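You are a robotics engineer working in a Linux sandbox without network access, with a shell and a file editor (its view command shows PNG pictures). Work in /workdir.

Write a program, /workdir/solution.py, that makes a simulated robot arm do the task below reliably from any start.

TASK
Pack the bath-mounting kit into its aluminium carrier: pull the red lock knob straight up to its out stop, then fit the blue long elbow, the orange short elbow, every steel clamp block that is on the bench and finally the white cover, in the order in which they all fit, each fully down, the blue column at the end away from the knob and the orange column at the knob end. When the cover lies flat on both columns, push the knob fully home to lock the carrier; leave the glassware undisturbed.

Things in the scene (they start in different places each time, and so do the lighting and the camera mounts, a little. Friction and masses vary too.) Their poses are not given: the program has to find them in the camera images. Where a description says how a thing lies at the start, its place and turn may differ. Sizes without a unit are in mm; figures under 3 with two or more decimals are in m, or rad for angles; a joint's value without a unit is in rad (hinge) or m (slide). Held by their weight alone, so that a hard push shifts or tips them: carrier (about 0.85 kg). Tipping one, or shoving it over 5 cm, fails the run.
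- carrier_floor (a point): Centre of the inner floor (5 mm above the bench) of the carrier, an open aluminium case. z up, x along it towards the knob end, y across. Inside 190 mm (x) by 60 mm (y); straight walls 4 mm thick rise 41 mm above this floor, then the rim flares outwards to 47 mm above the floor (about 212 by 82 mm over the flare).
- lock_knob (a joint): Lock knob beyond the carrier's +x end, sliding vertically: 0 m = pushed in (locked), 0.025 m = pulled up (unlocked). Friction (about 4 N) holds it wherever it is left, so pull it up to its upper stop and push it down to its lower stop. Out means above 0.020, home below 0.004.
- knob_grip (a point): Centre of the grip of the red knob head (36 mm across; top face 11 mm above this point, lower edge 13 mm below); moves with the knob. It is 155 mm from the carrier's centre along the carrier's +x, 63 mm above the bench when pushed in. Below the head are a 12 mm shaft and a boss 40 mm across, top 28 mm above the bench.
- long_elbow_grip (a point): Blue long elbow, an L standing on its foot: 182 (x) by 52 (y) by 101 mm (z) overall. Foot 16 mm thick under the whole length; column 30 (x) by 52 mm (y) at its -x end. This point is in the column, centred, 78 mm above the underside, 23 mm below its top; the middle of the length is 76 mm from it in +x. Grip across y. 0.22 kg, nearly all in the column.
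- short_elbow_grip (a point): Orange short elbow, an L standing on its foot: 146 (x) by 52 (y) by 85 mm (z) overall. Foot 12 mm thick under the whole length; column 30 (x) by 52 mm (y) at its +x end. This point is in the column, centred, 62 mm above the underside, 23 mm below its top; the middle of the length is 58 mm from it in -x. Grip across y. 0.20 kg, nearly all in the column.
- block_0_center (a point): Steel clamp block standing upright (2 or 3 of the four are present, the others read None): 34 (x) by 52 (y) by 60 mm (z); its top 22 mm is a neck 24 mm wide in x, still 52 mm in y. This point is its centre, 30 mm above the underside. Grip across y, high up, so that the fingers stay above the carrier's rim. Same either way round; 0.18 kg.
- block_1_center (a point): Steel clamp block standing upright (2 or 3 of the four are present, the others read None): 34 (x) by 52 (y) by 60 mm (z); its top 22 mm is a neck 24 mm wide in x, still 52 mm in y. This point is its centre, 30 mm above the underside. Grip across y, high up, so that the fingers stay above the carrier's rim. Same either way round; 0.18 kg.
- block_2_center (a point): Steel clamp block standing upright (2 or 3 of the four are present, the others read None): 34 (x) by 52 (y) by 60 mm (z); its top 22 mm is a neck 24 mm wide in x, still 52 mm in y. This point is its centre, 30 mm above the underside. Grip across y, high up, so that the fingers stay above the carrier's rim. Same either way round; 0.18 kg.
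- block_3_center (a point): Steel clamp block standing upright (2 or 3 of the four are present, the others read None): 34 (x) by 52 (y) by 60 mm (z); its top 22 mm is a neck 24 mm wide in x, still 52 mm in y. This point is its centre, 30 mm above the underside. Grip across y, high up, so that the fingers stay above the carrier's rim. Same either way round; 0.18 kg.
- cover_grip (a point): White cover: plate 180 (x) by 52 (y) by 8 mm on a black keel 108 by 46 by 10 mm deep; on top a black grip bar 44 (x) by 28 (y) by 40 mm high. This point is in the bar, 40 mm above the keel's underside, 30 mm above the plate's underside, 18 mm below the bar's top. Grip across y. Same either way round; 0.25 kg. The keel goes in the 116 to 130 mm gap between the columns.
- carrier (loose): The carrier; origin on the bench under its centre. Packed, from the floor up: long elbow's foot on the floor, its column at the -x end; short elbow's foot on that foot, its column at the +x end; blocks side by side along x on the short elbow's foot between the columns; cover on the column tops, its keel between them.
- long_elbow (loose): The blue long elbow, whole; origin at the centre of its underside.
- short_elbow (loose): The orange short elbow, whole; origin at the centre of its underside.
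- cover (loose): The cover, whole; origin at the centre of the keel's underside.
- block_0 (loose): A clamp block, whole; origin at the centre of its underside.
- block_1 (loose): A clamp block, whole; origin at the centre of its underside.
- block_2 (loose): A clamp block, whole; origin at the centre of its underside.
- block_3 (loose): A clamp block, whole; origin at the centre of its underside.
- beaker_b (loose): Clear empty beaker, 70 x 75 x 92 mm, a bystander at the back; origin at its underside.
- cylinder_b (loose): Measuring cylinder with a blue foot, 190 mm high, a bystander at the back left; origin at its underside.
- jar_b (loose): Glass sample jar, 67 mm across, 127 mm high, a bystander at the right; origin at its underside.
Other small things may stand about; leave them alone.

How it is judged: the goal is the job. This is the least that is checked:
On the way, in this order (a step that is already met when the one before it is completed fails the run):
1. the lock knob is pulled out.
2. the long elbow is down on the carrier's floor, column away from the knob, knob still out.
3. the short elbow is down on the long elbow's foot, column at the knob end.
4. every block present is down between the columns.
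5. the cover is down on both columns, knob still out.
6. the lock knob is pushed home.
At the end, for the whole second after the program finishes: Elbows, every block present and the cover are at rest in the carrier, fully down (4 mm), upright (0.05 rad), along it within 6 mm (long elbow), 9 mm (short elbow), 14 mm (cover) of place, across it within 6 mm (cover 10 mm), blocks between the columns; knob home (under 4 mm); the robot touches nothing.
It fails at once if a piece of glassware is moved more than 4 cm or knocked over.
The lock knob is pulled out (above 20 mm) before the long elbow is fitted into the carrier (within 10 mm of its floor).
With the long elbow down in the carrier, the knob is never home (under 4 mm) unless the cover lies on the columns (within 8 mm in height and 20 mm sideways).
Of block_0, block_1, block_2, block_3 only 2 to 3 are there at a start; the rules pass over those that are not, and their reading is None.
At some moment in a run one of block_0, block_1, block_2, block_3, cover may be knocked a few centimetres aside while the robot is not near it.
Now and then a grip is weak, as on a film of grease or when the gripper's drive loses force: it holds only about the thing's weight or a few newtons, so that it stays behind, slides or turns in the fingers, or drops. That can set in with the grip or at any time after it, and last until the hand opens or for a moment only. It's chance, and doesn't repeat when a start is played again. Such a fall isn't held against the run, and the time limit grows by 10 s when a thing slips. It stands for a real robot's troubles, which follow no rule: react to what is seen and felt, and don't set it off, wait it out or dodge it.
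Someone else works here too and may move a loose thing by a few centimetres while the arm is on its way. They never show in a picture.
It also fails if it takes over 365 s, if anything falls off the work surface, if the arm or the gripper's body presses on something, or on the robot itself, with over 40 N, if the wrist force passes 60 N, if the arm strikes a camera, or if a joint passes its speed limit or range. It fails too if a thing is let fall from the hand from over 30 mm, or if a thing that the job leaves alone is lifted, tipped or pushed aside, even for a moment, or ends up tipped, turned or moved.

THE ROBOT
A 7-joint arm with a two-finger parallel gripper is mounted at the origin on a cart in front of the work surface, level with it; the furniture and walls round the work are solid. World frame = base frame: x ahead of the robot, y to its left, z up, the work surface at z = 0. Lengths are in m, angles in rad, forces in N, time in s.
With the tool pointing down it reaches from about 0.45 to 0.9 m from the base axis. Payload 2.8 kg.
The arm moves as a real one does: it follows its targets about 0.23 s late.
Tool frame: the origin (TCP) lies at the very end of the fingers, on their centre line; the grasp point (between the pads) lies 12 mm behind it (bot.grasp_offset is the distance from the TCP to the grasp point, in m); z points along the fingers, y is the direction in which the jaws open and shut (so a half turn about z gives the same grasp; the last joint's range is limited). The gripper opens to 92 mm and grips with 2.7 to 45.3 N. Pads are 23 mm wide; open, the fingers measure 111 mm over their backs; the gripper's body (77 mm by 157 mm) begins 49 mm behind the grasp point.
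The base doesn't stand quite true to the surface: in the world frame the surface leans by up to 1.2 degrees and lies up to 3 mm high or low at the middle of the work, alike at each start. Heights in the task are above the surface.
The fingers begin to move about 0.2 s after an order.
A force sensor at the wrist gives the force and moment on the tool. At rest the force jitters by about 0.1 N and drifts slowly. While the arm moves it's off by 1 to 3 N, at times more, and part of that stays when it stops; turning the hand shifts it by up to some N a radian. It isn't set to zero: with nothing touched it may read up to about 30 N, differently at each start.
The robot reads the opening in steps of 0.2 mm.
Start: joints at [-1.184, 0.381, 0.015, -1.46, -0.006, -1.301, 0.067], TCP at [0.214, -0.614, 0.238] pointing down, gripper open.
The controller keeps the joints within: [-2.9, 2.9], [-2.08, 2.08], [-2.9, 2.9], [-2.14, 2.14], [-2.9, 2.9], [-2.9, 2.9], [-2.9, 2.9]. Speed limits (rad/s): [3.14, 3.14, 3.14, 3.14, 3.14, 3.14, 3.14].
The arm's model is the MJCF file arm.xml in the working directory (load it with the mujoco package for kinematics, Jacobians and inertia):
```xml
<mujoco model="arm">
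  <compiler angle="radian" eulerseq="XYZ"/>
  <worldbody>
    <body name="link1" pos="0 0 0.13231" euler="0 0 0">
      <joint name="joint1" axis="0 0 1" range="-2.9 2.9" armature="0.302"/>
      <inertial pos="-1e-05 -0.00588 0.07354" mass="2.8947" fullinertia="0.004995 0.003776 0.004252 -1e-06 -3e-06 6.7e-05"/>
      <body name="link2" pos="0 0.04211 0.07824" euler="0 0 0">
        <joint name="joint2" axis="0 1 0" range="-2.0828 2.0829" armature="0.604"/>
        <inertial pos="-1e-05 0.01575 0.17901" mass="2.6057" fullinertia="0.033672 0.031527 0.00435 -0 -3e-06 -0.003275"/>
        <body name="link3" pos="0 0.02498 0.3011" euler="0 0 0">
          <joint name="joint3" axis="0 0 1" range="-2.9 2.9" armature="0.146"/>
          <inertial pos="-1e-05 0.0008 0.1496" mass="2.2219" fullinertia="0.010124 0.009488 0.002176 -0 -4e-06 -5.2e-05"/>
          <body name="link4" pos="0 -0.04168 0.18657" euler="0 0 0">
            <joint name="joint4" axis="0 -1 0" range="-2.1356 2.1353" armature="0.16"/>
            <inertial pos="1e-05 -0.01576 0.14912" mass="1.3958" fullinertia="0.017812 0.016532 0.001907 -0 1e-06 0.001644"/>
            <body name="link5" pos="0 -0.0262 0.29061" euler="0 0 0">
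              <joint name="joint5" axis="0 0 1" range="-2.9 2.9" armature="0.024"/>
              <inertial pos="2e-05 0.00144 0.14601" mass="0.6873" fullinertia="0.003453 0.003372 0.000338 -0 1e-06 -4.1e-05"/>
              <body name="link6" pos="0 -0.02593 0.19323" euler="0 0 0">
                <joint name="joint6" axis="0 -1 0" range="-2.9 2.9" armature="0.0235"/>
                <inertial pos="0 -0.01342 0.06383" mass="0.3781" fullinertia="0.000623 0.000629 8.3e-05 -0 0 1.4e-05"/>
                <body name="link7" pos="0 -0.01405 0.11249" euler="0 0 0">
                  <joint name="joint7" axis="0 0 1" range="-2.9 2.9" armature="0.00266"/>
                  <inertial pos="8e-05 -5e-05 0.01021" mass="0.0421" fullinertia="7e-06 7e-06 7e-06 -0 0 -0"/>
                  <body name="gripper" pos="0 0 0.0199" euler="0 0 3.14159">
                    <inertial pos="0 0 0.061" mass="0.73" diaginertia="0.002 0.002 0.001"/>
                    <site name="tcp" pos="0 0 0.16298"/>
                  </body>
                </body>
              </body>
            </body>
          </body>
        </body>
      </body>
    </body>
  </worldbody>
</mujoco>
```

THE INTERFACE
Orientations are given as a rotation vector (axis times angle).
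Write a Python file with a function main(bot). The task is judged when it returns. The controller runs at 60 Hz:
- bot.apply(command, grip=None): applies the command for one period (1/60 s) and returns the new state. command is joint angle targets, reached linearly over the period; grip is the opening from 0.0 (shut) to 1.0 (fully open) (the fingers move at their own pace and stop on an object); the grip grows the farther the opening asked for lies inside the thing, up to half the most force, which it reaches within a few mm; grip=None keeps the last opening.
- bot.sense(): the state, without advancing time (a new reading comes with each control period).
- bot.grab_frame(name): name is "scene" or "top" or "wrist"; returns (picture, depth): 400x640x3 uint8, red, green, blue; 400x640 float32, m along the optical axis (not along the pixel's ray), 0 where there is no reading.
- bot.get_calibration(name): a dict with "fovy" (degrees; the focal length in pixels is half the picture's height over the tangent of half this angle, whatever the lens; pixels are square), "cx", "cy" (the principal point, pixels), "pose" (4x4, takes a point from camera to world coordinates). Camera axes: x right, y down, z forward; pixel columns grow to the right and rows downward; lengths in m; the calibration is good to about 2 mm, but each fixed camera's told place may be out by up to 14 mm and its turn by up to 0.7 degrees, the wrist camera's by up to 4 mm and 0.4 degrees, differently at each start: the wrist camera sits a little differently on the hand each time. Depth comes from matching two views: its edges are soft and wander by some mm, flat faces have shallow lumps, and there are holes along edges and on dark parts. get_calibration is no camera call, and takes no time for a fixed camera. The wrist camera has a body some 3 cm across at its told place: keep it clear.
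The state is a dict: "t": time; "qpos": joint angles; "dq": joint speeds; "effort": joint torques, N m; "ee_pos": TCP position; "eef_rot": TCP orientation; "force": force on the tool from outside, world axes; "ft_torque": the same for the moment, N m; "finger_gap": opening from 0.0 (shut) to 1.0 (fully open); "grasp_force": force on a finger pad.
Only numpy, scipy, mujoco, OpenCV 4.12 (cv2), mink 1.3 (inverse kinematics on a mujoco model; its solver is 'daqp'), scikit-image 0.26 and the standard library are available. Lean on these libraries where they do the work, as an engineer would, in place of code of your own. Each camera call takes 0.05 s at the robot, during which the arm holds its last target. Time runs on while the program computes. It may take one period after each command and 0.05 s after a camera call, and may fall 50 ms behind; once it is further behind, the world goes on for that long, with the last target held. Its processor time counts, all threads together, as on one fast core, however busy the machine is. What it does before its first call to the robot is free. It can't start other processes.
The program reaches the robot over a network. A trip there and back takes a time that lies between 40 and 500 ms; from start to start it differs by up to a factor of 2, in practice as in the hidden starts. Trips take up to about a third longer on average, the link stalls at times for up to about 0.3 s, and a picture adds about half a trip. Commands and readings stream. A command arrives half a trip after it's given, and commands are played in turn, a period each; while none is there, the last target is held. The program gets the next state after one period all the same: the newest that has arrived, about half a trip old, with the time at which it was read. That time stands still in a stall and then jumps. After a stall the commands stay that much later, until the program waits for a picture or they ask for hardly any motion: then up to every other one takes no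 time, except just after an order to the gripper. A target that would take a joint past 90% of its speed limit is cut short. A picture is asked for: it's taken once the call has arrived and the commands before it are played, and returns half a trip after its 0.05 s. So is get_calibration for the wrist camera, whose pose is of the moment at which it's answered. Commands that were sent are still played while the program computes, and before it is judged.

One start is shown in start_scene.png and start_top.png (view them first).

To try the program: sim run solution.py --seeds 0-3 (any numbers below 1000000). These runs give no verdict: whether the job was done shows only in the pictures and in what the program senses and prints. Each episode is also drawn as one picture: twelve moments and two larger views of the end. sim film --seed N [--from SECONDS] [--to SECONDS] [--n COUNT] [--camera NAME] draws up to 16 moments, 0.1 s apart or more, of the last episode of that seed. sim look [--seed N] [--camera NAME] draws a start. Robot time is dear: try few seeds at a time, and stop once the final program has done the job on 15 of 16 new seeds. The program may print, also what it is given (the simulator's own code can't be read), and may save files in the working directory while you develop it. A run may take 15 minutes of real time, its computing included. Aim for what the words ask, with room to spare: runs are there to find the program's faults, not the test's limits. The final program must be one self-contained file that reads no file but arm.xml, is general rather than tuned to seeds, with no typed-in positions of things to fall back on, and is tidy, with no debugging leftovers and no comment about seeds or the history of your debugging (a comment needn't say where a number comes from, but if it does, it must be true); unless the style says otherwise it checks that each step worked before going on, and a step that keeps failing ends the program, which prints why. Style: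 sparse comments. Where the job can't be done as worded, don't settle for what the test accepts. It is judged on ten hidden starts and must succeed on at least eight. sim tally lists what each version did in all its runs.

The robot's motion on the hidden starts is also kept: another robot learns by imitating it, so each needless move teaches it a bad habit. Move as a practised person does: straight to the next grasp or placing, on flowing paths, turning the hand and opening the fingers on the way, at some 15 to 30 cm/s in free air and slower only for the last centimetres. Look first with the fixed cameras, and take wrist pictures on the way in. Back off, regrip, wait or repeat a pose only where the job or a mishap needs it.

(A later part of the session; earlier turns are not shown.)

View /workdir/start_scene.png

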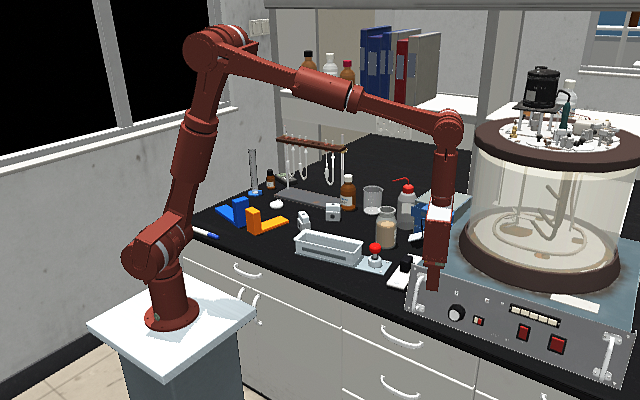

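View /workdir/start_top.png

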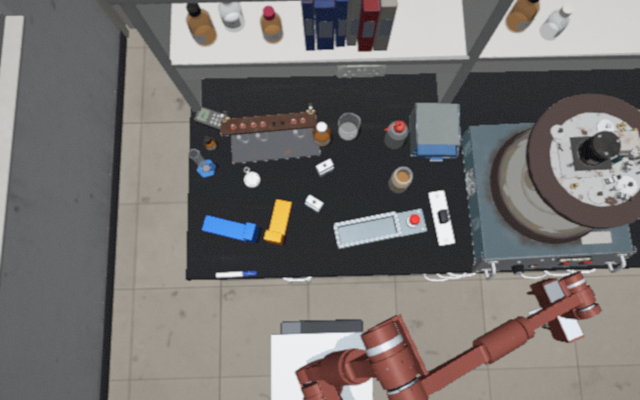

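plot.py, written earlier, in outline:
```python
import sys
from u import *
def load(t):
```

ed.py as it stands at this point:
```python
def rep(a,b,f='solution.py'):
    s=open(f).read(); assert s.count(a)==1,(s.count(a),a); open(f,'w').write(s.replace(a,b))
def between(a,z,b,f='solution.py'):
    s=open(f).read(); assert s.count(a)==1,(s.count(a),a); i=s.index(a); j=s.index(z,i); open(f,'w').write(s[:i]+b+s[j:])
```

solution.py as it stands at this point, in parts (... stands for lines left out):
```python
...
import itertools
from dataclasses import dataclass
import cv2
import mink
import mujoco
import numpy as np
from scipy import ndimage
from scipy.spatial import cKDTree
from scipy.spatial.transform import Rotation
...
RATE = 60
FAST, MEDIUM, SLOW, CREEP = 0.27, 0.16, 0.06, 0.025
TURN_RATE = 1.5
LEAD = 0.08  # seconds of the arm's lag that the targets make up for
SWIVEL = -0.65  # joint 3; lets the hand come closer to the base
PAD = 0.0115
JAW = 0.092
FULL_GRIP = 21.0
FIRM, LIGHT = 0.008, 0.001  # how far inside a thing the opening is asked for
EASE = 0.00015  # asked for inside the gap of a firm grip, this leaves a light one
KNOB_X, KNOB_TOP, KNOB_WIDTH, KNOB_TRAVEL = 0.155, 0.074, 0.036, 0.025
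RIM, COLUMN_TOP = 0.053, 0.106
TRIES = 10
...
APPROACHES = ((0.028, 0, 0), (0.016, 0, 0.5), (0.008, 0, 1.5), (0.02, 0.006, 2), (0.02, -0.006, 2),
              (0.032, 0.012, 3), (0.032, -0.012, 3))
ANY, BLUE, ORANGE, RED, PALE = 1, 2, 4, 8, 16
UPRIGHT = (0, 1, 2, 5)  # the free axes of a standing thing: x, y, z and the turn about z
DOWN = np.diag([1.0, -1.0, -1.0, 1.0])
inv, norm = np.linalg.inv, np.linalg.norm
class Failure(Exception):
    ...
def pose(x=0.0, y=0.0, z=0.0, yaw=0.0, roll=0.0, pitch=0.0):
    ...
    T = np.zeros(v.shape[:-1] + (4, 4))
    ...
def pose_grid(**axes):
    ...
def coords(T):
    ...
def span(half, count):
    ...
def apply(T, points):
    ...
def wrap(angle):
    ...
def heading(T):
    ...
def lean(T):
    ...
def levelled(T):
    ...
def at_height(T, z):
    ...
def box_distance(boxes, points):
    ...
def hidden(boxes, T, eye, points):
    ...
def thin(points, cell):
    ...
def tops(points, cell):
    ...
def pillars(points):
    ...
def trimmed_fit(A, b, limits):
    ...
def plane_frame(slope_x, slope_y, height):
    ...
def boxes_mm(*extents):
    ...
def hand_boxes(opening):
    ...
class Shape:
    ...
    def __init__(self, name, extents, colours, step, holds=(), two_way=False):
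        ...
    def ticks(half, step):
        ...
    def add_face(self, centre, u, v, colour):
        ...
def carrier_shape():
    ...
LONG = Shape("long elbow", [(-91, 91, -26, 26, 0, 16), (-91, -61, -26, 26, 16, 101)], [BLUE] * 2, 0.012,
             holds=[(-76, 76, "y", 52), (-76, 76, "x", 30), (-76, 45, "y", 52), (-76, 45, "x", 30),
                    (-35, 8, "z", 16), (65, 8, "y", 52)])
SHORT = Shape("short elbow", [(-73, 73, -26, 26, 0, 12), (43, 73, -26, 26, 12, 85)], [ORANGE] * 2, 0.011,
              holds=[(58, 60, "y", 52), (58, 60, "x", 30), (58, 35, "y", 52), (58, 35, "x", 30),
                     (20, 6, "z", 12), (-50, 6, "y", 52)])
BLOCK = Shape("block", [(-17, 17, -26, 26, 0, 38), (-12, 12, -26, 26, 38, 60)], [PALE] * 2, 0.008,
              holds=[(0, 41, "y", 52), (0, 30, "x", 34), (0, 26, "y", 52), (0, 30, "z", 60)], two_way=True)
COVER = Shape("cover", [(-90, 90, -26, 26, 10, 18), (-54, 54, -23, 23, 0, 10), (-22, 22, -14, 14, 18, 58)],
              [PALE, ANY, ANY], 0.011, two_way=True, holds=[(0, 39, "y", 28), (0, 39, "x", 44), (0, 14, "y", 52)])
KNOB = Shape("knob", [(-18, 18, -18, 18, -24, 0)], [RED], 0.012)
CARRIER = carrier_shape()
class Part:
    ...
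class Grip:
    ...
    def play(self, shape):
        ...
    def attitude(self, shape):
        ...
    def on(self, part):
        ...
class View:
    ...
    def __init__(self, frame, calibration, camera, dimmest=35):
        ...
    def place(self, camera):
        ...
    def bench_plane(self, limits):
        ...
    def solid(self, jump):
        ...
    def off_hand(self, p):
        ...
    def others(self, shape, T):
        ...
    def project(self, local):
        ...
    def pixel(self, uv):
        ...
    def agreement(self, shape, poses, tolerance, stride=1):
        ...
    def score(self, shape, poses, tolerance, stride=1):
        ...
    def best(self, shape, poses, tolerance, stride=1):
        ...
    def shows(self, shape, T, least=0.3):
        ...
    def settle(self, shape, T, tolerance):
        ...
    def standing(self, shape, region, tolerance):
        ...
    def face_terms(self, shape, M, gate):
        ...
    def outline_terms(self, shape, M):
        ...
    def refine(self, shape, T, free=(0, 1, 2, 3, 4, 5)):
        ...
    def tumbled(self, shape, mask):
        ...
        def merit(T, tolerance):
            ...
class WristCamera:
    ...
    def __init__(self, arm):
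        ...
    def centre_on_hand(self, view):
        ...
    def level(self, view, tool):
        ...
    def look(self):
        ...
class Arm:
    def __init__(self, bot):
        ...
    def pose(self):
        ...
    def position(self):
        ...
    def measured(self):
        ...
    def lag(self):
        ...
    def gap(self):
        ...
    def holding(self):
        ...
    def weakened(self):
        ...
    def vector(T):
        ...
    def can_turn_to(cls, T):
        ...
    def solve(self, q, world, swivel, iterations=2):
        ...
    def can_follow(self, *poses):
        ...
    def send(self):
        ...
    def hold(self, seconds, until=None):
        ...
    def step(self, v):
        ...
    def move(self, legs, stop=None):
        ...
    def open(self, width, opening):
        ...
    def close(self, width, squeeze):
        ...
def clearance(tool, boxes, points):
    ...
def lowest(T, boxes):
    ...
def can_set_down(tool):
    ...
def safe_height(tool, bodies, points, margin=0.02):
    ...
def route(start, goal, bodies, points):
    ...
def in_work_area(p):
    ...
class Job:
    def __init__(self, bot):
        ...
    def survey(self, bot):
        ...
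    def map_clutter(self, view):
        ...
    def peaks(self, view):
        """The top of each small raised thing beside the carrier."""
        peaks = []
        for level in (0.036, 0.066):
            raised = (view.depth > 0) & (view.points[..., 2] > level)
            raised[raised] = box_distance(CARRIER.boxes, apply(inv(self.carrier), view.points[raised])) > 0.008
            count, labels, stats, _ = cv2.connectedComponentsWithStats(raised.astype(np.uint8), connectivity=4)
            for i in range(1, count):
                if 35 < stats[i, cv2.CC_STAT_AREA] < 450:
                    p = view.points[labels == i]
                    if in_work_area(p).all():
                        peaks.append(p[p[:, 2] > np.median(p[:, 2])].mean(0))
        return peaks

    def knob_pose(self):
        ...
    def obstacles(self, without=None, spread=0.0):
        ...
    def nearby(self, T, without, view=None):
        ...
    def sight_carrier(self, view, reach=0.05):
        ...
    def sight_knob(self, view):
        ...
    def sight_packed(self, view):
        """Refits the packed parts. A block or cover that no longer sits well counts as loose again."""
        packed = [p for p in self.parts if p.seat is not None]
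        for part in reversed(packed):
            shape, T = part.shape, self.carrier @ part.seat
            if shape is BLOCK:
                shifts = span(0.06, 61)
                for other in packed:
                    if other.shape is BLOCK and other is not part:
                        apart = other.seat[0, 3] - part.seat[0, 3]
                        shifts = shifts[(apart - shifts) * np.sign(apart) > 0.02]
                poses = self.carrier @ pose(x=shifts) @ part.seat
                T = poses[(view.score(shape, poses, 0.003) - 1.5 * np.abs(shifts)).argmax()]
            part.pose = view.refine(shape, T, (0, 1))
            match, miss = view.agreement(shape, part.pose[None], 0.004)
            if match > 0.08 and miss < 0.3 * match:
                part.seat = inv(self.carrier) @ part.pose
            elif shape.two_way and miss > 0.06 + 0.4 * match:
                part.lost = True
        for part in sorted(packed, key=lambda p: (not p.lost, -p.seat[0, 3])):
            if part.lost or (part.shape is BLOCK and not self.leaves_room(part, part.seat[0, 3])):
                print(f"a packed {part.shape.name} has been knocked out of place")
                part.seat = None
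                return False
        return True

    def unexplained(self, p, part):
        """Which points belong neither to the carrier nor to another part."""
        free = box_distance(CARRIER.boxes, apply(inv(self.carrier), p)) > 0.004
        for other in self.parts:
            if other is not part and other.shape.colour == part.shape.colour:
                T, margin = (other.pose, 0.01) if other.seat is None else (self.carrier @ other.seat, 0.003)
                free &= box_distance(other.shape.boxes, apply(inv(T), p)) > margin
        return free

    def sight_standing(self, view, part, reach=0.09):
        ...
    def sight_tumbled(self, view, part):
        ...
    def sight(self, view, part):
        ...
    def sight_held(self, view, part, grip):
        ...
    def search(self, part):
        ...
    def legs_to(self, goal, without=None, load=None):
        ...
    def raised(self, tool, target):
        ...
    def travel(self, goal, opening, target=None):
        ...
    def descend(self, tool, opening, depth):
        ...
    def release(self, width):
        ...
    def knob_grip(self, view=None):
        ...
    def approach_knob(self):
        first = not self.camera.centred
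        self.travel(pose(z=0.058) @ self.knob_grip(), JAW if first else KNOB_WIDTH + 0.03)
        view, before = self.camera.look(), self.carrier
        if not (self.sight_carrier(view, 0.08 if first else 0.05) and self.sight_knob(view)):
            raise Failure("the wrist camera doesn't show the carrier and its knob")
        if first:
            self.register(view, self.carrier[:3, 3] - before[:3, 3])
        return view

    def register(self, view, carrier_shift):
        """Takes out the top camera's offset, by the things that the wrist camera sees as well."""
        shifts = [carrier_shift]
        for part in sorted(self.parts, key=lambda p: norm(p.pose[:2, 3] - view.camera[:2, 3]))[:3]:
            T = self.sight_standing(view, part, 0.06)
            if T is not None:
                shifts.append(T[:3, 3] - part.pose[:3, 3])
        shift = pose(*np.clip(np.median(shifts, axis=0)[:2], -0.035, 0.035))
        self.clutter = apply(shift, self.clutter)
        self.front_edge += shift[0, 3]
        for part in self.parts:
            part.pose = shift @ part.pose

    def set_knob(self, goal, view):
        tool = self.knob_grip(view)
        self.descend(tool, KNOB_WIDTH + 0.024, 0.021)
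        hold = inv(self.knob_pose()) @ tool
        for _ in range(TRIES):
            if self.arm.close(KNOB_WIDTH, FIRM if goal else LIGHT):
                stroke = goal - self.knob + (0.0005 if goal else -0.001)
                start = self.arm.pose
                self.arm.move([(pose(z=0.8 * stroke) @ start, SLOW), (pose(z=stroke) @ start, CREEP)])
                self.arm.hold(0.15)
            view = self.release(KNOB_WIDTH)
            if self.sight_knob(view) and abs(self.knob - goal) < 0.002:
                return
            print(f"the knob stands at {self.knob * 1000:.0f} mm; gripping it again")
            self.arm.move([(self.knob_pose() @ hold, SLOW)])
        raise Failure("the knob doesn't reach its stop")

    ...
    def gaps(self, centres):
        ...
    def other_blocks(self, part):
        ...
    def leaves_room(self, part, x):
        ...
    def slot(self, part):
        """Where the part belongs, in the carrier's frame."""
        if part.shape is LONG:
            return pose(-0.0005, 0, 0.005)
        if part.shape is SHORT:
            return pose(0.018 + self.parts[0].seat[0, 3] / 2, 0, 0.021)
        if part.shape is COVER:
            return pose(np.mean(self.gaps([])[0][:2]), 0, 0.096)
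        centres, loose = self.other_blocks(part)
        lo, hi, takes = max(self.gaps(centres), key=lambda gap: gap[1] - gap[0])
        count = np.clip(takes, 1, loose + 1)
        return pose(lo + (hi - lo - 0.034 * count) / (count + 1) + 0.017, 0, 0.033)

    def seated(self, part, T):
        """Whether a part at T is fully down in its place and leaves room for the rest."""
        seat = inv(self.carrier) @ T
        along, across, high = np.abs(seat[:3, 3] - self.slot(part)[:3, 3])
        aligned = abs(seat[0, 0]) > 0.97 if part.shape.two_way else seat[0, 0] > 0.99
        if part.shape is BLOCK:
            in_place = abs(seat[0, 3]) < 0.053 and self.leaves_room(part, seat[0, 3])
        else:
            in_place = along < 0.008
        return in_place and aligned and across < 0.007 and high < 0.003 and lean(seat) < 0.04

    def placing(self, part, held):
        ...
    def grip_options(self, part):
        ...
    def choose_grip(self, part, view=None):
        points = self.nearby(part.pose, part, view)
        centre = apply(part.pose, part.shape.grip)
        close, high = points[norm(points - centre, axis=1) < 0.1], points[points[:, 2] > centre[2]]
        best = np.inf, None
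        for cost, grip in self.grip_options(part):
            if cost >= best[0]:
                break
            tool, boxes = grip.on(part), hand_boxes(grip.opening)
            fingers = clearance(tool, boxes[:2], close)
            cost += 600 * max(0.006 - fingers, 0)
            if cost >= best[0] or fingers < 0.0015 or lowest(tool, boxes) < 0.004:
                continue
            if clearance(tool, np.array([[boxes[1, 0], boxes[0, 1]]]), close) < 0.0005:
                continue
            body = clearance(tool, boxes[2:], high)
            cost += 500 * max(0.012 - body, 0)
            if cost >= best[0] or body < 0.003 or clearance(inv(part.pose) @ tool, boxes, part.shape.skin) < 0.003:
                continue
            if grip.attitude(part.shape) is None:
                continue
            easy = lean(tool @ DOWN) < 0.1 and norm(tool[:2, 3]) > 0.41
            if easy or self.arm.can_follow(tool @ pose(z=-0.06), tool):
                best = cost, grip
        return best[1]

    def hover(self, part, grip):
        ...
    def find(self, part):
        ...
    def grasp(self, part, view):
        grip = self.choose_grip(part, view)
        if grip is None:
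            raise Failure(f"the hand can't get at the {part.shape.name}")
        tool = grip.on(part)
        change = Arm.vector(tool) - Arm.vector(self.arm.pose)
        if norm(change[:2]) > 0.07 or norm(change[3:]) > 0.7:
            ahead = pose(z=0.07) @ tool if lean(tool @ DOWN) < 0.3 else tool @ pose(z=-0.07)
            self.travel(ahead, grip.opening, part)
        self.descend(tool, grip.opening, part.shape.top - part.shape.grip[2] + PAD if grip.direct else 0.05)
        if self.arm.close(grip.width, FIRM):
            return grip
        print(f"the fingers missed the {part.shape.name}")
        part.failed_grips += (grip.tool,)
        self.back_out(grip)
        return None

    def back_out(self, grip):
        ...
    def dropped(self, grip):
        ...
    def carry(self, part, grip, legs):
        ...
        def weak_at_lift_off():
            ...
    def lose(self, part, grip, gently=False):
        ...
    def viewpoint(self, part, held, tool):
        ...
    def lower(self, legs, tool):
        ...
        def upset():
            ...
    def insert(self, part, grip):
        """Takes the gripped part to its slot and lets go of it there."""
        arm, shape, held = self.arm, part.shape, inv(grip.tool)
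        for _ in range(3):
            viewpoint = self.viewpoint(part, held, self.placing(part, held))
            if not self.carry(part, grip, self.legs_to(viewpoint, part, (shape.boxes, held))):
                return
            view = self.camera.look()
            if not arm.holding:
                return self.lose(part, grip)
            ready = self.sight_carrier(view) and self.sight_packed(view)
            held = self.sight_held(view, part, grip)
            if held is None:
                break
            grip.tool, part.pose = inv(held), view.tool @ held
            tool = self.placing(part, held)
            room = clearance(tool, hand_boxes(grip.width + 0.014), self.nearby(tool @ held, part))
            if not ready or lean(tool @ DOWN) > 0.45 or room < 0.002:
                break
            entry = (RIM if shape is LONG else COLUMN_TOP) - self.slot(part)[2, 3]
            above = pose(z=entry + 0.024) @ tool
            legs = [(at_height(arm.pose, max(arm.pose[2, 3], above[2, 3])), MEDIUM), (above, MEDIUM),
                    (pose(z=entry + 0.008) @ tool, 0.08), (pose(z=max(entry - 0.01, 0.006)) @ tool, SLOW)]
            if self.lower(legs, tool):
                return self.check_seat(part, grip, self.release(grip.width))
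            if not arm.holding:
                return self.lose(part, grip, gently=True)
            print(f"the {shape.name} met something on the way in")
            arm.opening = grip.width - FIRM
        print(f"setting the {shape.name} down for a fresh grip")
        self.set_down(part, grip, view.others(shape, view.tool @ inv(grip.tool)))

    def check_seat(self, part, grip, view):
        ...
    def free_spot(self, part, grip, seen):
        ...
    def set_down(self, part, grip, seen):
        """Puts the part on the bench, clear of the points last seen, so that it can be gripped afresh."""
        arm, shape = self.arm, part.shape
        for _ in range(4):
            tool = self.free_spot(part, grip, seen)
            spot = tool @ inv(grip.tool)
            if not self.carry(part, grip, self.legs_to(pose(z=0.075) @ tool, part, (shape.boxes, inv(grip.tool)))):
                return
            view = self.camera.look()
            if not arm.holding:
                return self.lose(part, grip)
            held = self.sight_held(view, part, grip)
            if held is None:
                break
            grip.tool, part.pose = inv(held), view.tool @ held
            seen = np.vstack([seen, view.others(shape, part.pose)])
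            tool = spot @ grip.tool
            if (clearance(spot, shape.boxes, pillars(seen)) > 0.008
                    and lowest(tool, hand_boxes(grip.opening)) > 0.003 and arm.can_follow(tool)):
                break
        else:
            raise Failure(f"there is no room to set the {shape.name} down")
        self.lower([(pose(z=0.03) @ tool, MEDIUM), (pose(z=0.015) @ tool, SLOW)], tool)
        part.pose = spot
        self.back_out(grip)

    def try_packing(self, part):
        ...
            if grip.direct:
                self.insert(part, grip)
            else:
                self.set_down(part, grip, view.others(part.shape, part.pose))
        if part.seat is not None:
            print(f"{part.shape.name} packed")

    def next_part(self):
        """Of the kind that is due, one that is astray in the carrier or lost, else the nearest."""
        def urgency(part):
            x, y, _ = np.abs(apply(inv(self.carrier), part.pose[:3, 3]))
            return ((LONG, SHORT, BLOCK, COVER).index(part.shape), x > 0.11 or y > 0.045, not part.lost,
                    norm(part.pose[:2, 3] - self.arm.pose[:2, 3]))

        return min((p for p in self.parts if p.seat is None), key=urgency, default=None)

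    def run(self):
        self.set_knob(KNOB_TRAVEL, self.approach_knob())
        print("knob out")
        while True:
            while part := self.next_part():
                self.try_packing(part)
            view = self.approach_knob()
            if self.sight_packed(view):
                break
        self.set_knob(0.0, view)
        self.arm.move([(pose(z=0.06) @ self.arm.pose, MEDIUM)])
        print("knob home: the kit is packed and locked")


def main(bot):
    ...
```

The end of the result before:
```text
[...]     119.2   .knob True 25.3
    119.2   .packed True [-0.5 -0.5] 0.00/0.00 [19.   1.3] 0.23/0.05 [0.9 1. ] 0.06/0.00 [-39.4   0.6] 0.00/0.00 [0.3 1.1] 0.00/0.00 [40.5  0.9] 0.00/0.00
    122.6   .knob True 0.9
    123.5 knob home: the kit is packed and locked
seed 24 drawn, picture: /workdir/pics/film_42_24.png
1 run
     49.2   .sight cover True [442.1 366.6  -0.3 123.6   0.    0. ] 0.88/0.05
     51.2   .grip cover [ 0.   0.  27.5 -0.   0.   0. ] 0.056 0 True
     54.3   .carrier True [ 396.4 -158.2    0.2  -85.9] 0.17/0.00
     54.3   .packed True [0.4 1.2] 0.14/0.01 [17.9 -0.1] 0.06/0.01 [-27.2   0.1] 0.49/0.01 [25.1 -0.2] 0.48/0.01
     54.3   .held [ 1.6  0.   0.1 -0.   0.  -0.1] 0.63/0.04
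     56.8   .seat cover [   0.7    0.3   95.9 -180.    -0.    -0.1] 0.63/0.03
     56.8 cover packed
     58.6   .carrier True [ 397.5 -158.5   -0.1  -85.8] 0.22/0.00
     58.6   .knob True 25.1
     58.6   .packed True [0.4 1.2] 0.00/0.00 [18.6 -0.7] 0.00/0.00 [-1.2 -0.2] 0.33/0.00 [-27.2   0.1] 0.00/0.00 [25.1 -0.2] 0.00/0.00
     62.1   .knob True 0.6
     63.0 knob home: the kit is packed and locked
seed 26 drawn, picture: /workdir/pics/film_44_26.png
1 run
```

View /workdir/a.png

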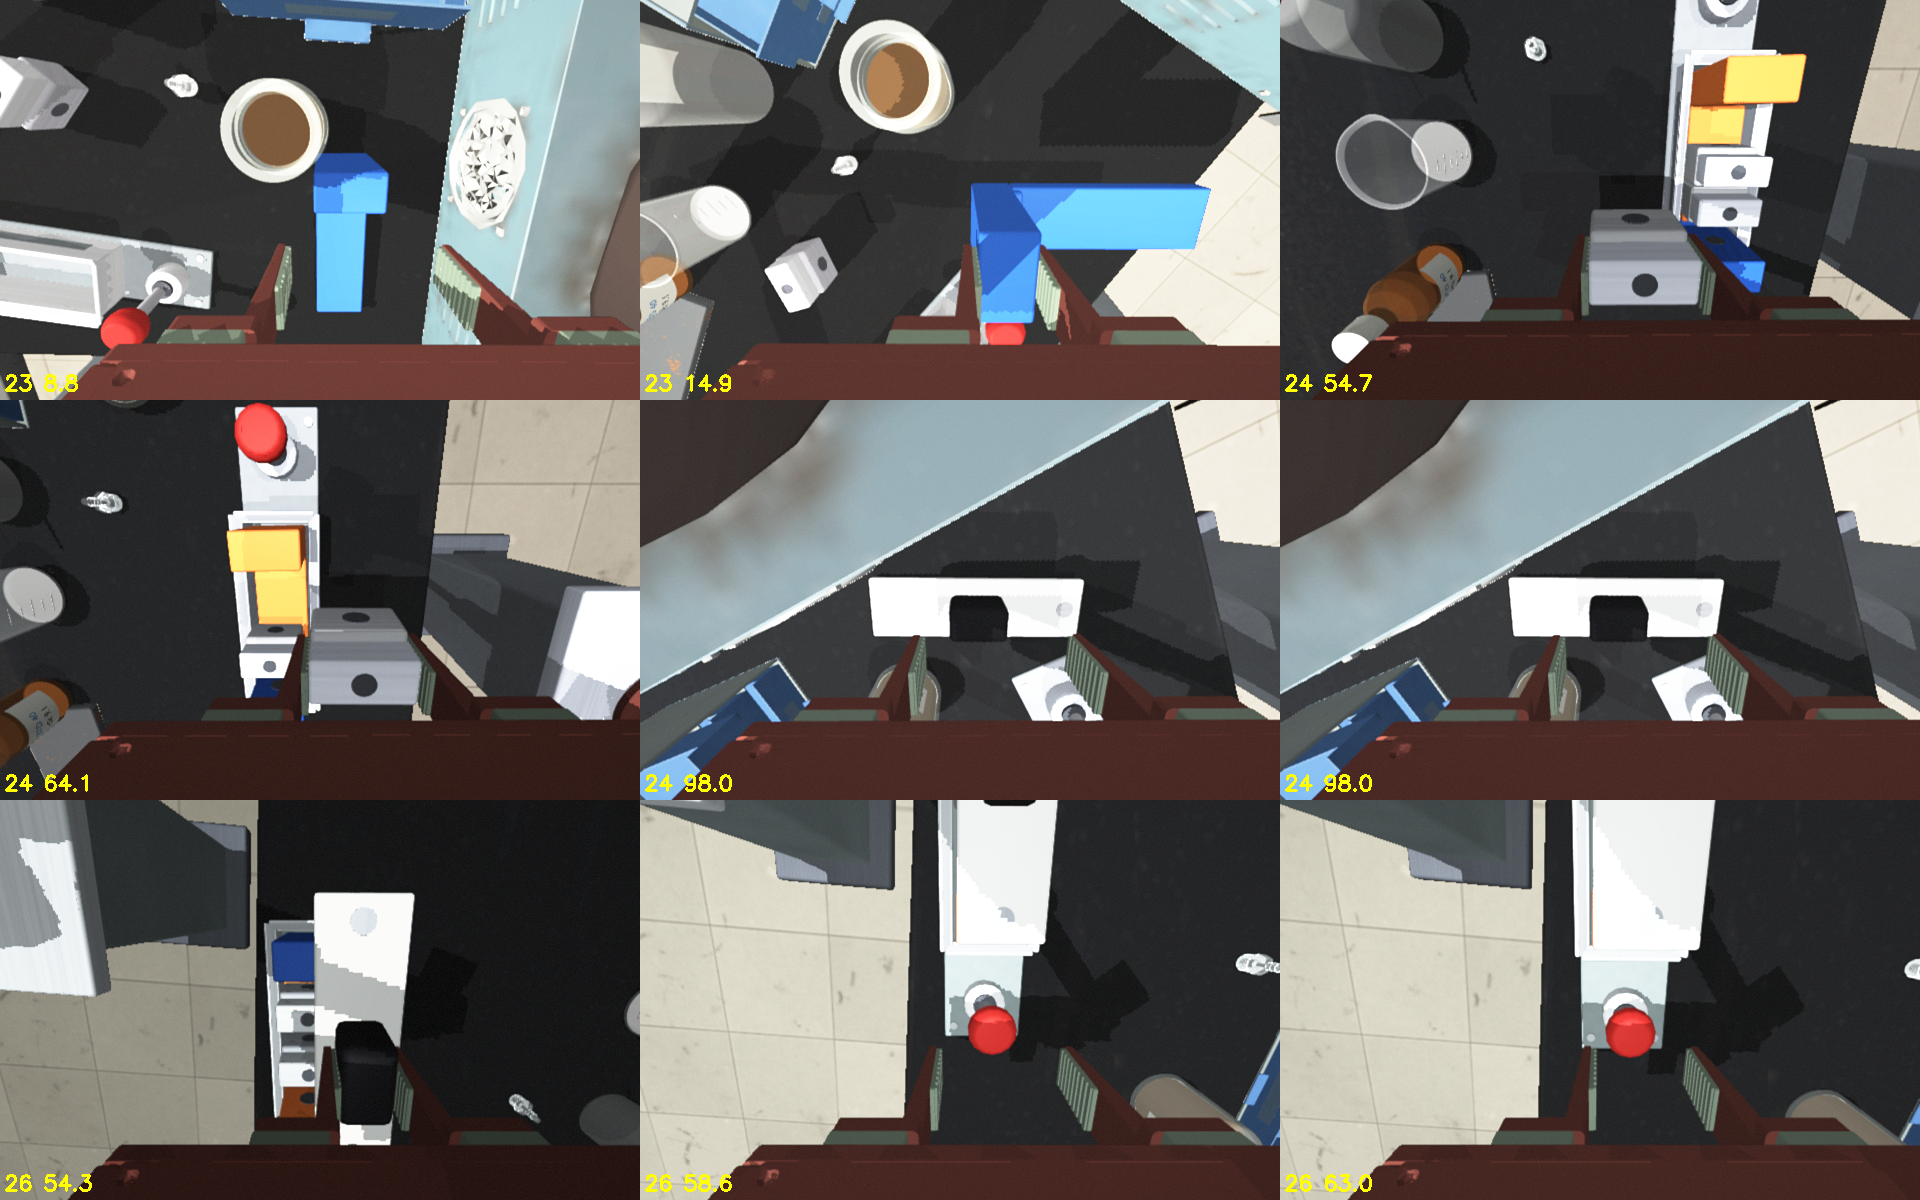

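```bash
cd /workdir; python - <<'E'
from plot import *
for s,t in((24,41.5),(24,110.9)):
    print([round(l[3]['grasp_force'],1) for l in load(s) if l[0]=='apply' and t-.5<l[3]['t']<t+.8][::2])
from ed import *
between("        for part in sorted(packed, key=lambda p: (not p.lost","    def unexplained",'''        for part in packed:
            if part.lost or (part.shape is COVER and not self.seated(part, part.pose)):
                print(f"the packed {part.shape.name} has been knocked out of place")
                part.seat = None
        return all(part.seat is not None for part in packed)

''')
rep('''        count = np.clip(takes, 1, loose + 1)
''','''        if sum(gap[2] for gap in self.gaps(centres)) <= loose:
            return pose(lo + 0.021 if lo + hi < 0 else hi - 0.021, 0, 0.033)
        count = min(takes, loose + 1)
''')
rep("in_place = abs(seat[0, 3]) < 0.053 and self.leaves_room(part, seat[0, 3])","in_place = along < 0.003 or (abs(seat[0, 3]) < 0.053 and self.leaves_room(part, seat[0, 3]))")
rep('''            held = self.sight_held(view, part, grip)
            if held is None:
                break
            grip.tool, part.pose = inv(held), view.tool @ held
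            tool =''','''            if ready and shape is BLOCK:
                ready = any(gap[2] for gap in self.gaps(self.other_blocks(part)[0]))
            held = self.sight_held(view, part, grip)
            if held is None:
                break
            grip.tool, part.pose = inv(held), view.tool @ held
            tool =''')
rep('''    def next_part(self''','''    def make_room(self):
        """If the packed blocks leave no room for the rest, the one furthest astray counts as loose again."""
        blocks = [p for p in self.parts if p.shape is BLOCK and p.seat is not None]
        if blocks and not self.leaves_room(blocks[0], blocks[0].seat[0, 3]):
            print("a packed block is in the way of the next")
            lo, hi, _ = self.gaps([])[0]
            part = max(blocks, key=lambda p: np.abs(np.linspace(lo + 0.017, hi - 0.017, 3) - p.seat[0, 3]).min())
            part.pose, part.seat = self.carrier @ part.seat, None

    def next_part(self''')
rep("                self.try_packing(part)\n","                self.try_packing(part)\n                self.make_room()\n")
rep('''            raise Failure(f"the hand can't get at the {part.shape.name}")''','''            print(f"the hand can't get at the {part.shape.name}")
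            return None''')
rep("                    norm(part.pose[:2, 3] - self.arm.pose[:2, 3]))","                    part.tries // 3, norm(part.pose[:2, 3] - self.arm.pose[:2, 3]))")
rep("            if grip.attitude(part.shape) is None:\n                continue\n","""            dragged = clearance(tool @ inv(grip.tool), part.shape.boxes, points) if grip.aside else 1.0
            if dragged < 0.005 or grip.attitude(part.shape) is None:
                continue
""")
rep("(0.0005 if goal else -0.001)","(0.0005 if goal else -0.0018)")
between("        self.travel(pose(z=0.058) @ self.knob_grip()","    def register",'''        before, goal = self.carrier, pose(z=0.058) @ self.knob_grip()
        for _ in range(2):
            self.travel(goal, JAW if first else KNOB_WIDTH + 0.03)
            view = self.camera.look()
            if self.sight_carrier(view, 0.08 if first else 0.05) and self.sight_knob(view):
                if first:
                    self.register(view, self.carrier[:3, 3] - before[:3, 3])
                return view
            goal = pose(*self.carrier[:3, 0] * -0.08) @ at_height(goal, 0.25)
        raise Failure("the wrist camera doesn't show the carrier and its knob")

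''')
between("        peaks = []\n","            raised[raised]",'''        peaks, height = [], view.points[..., 2] * (view.depth > 0)
        for raised in (height > 0.066, (height > 0.036) & ~ndimage.binary_dilation(height > 0.073, iterations=3)):
''')
E
mkdir -p t; cat > top.py <<'E'
import pickle
def main(bot):
    pickle.dump({'s':bot.sense(),'top':(bot.get_calibration('top'),[bot.grab_frame('top')])},open('t/SEED.pkl','wb'))
E
time (seq 100 147 | xargs -P4 -I{} sh -c 'sed s/SEED/{}/ top.py > top_{}.py; sim run top_{}.py --seeds {} >/dev/null; rm top_{}.py')
cat > off3.py <<'E'
import pickle,time,numpy as np,cv2,solution as S
class B:
    def __init__(s,o): s.o=o
    def sense(s): return s.o['s']
    def get_calibration(s,n): return s.o['top'][0]
    def grab_frame(s,n): return s.o[n][1][0]
ims=[]
for i in range(100,148):
    o=pickle.load(open(f't/{i}.pkl','rb'));c=o['top'][0]
    v=S.View(o['top'][1][0],c,c['pose'],85);pl,b=v.bench_plane((0.025, 0.012, 0.008, 0.008));v.place(S.inv(S.plane_frame(*pl))@v.camera)
    im=v.rgb[...,::-1].copy()
    try:
        j=S.Job(B(o));rej=[]
        for pk in j.peaks(v):
            if abs(pk[2]-.06)<.015 and all(S.norm(pk[:2]-p.pose[:2,3])>.03 for p in j.parts):
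                ps=v.standing(S.BLOCK,lambda p:S.norm(p[:,:2]-pk[:2],axis=1)<.012,.016);rej+=[round(float(v.score(S.BLOCK,v.settle(S.BLOCK,T,.014)[None],.016)[0]),2) for T in ps[:1]]
        gs=[]
        for p in sorted(j.parts,key=lambda p:(S.LONG,S.SHORT,S.BLOCK,S.COVER).index(p.shape)):
            j.knob=.025;g=j.choose_grip(p);gs.append('X' if g is None else '.' if g.direct else 'r');p.seat=j.slot(p)
        j.knob_grip()
        print(i,''.join(gs),[round(float(v.score(p.shape,p.pose[None],.016)[0]),2) for p in j.parts],rej)
        for sh,T in [(S.CARRIER,j.carrier)]+[(p.shape,p.pose) for p in j.parts]:
            cv2.polylines(im,[cv2.convexHull(v.project(S.apply(S.inv(v.camera)@T,sh.skin)).round().astype('i4'))],True,(255,0,255) if sh is S.BLOCK else (0,255,0))
    except S.Failure as e: print(i,e)
    im=im[95:290,175:490].copy();cv2.putText(im,str(i),(2,12),0,.4,(0,255,255));ims.append(im)
cv2.imwrite('a.png',np.vstack([np.hstack(ims[i:i+6]) for i in range(0,48,6)]))
E
python off3.py
```

View /workdir/a.png

```text
[0.0, 0.0, 0.0, 0.6, 0.0, 0.2, 22.6, 22.6, 22.6, 22.6, 22.6, 13.9, 11.8, 10.9, 10.8, 10.8, 10.8, 10.8, 10.8, 10.8, 10.8, 10.8, 10.8, 10.8, 10.8, 10.8, 10.8, 10.8, 7.9, 7.8, 7.8, 7.8, 7.8, 7.8, 7.9, 7.8, 7.9, 7.8, 7.9]
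[0.0, 0.0, 0.0, 0.0, 22.6, 22.6, 22.6, 22.6, 22.6, 22.6, 13.7, 10.6, 8.5, 8.4, 8.3, 8.3, 8.3, 8.3, 8.3, 8.3, 8.3, 8.3, 8.3, 8.3, 8.3, 8.3, 8.3, 13.3, 3.4, 3.1, 3.0, 3.0, 4.0, 3.7, 3.9, 3.8, 3.7, 3.6, 3.6]
100 ..... [0.87, 0.9, 0.83, 0.69, 0.51] []
101 ...... [0.89, 0.89, 0.91, 0.8, 0.75, 0.65] [0.02]
102 .r.r. [0.85, 0.97, 0.87, 0.87, 0.66] []
103 ..... [0.86, 0.88, 0.82, 0.59, 0.52] []
104 ...... [0.67, 0.9, 0.93, 0.78, 0.78, 0.63] []
105 ..... [0.79, 0.92, 0.83, 0.71, 0.62] []
106 ...... [0.94, 0.85, 0.89, 0.83, 0.73, 0.68] [0.15]
107 .....r [0.85, 0.85, 0.87, 0.9, 0.89, 0.59] []
108 .....r [0.94, 0.92, 0.84, 0.8, 0.77, 0.59] []
109 ..... [0.88, 0.9, 0.87, 0.82, 0.71] []
110 ..... [0.87, 0.82, 0.86, 0.73, 0.5] []
111 ..... [0.98, 0.91, 0.94, 0.7, 0.66] []
112 ..... [0.9, 0.88, 0.84, 0.74, 0.7] []
113 ...... [0.91, 0.83, 0.85, 0.91, 0.72, 0.55] []
114 .....r [0.88, 0.95, 0.86, 0.88, 0.76, 0.5] []
115 ...... [0.86, 0.96, 0.89, 0.73, 0.73, 0.53] []
116 ...... [0.95, 0.76, 0.9, 0.75, 0.69, 0.54] [0.04]
117 ...... [0.86, 0.8, 0.81, 0.7, 0.69, 0.65] []
118 ...... [0.75, 0.88, 0.86, 0.74, 0.71, 0.61] []
119 ...... [0.89, 0.83, 0.78, 0.79, 0.75, 0.56] []
120 ..... [0.9, 0.8, 0.88, 0.6, 0.5] []
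121 ...... [0.8, 0.82, 0.87, 0.84, 0.77, 0.76] []
122 ..... [0.95, 0.8, 0.82, 0.73, 0.46] [0.25]
123 ...... [0.91, 0.85, 0.88, 0.83, 0.68, 0.65] []
124 ...... [0.87, 0.89, 0.86, 0.68, 0.63, 0.46] [-0.0]
125 ....r. [0.89, 0.86, 0.86, 0.84, 0.82, 0.51] []
126 ...... [0.94, 0.91, 0.84, 0.75, 0.63, 0.59] []
127 ..... [0.87, 0.75, 0.85, 0.75, 0.61] []
128 ..... [0.89, 0.83, 0.8, 0.82, 0.7] []
129 ..... [0.86, 0.73, 0.88, 0.55, 0.53] []
130 ..... [0.82, 0.8, 0.84, 0.68, 0.65] []
131 .....r [0.81, 0.85, 0.85, 0.71, 0.49, 0.4] []
132 ..... [0.93, 0.88, 0.83, 0.69, 0.41] []
133 ..... [0.86, 0.94, 0.87, 0.7, 0.63] []
134 ..... [0.85, 0.86, 0.85, 0.51, 0.39] []
135 ..... [0.8, 0.83, 0.89, 0.74, 0.61] [0.13]
136 ....r [0.82, 0.84, 0.91, 0.69, 0.65] []
137 ...... [0.86, 0.91, 0.94, 0.8, 0.49, 0.32] []
138 ..... [0.82, 0.77, 0.91, 0.6, 0.49] []
139 ...... [0.85, 0.87, 0.87, 0.87, 0.86, 0.61] []
140 ...... [0.95, 0.94, 0.93, 0.83, 0.7, 0.52] []
141 ..... [0.88, 0.81, 0.89, 0.8, 0.61] []
142 ...... [0.84, 0.93, 0.85, 0.65, 0.61, 0.57] []
143 ...... [0.89, 0.81, 0.83, 0.74, 0.72, 0.48] []
144 ..r.. [0.94, 0.75, 0.84, 0.65, 0.63] []
145 ..... [0.77, 0.89, 0.86, 0.84, 0.55] [0.24]
146 ..... [0.91, 0.88, 0.85, 0.68, 0.59] []
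147 ...... [0.81, 0.92, 0.89, 0.55, 0.53, 0.45] []

real	0m56.421s
user	0m1.678s
sys	0m0.414s
```

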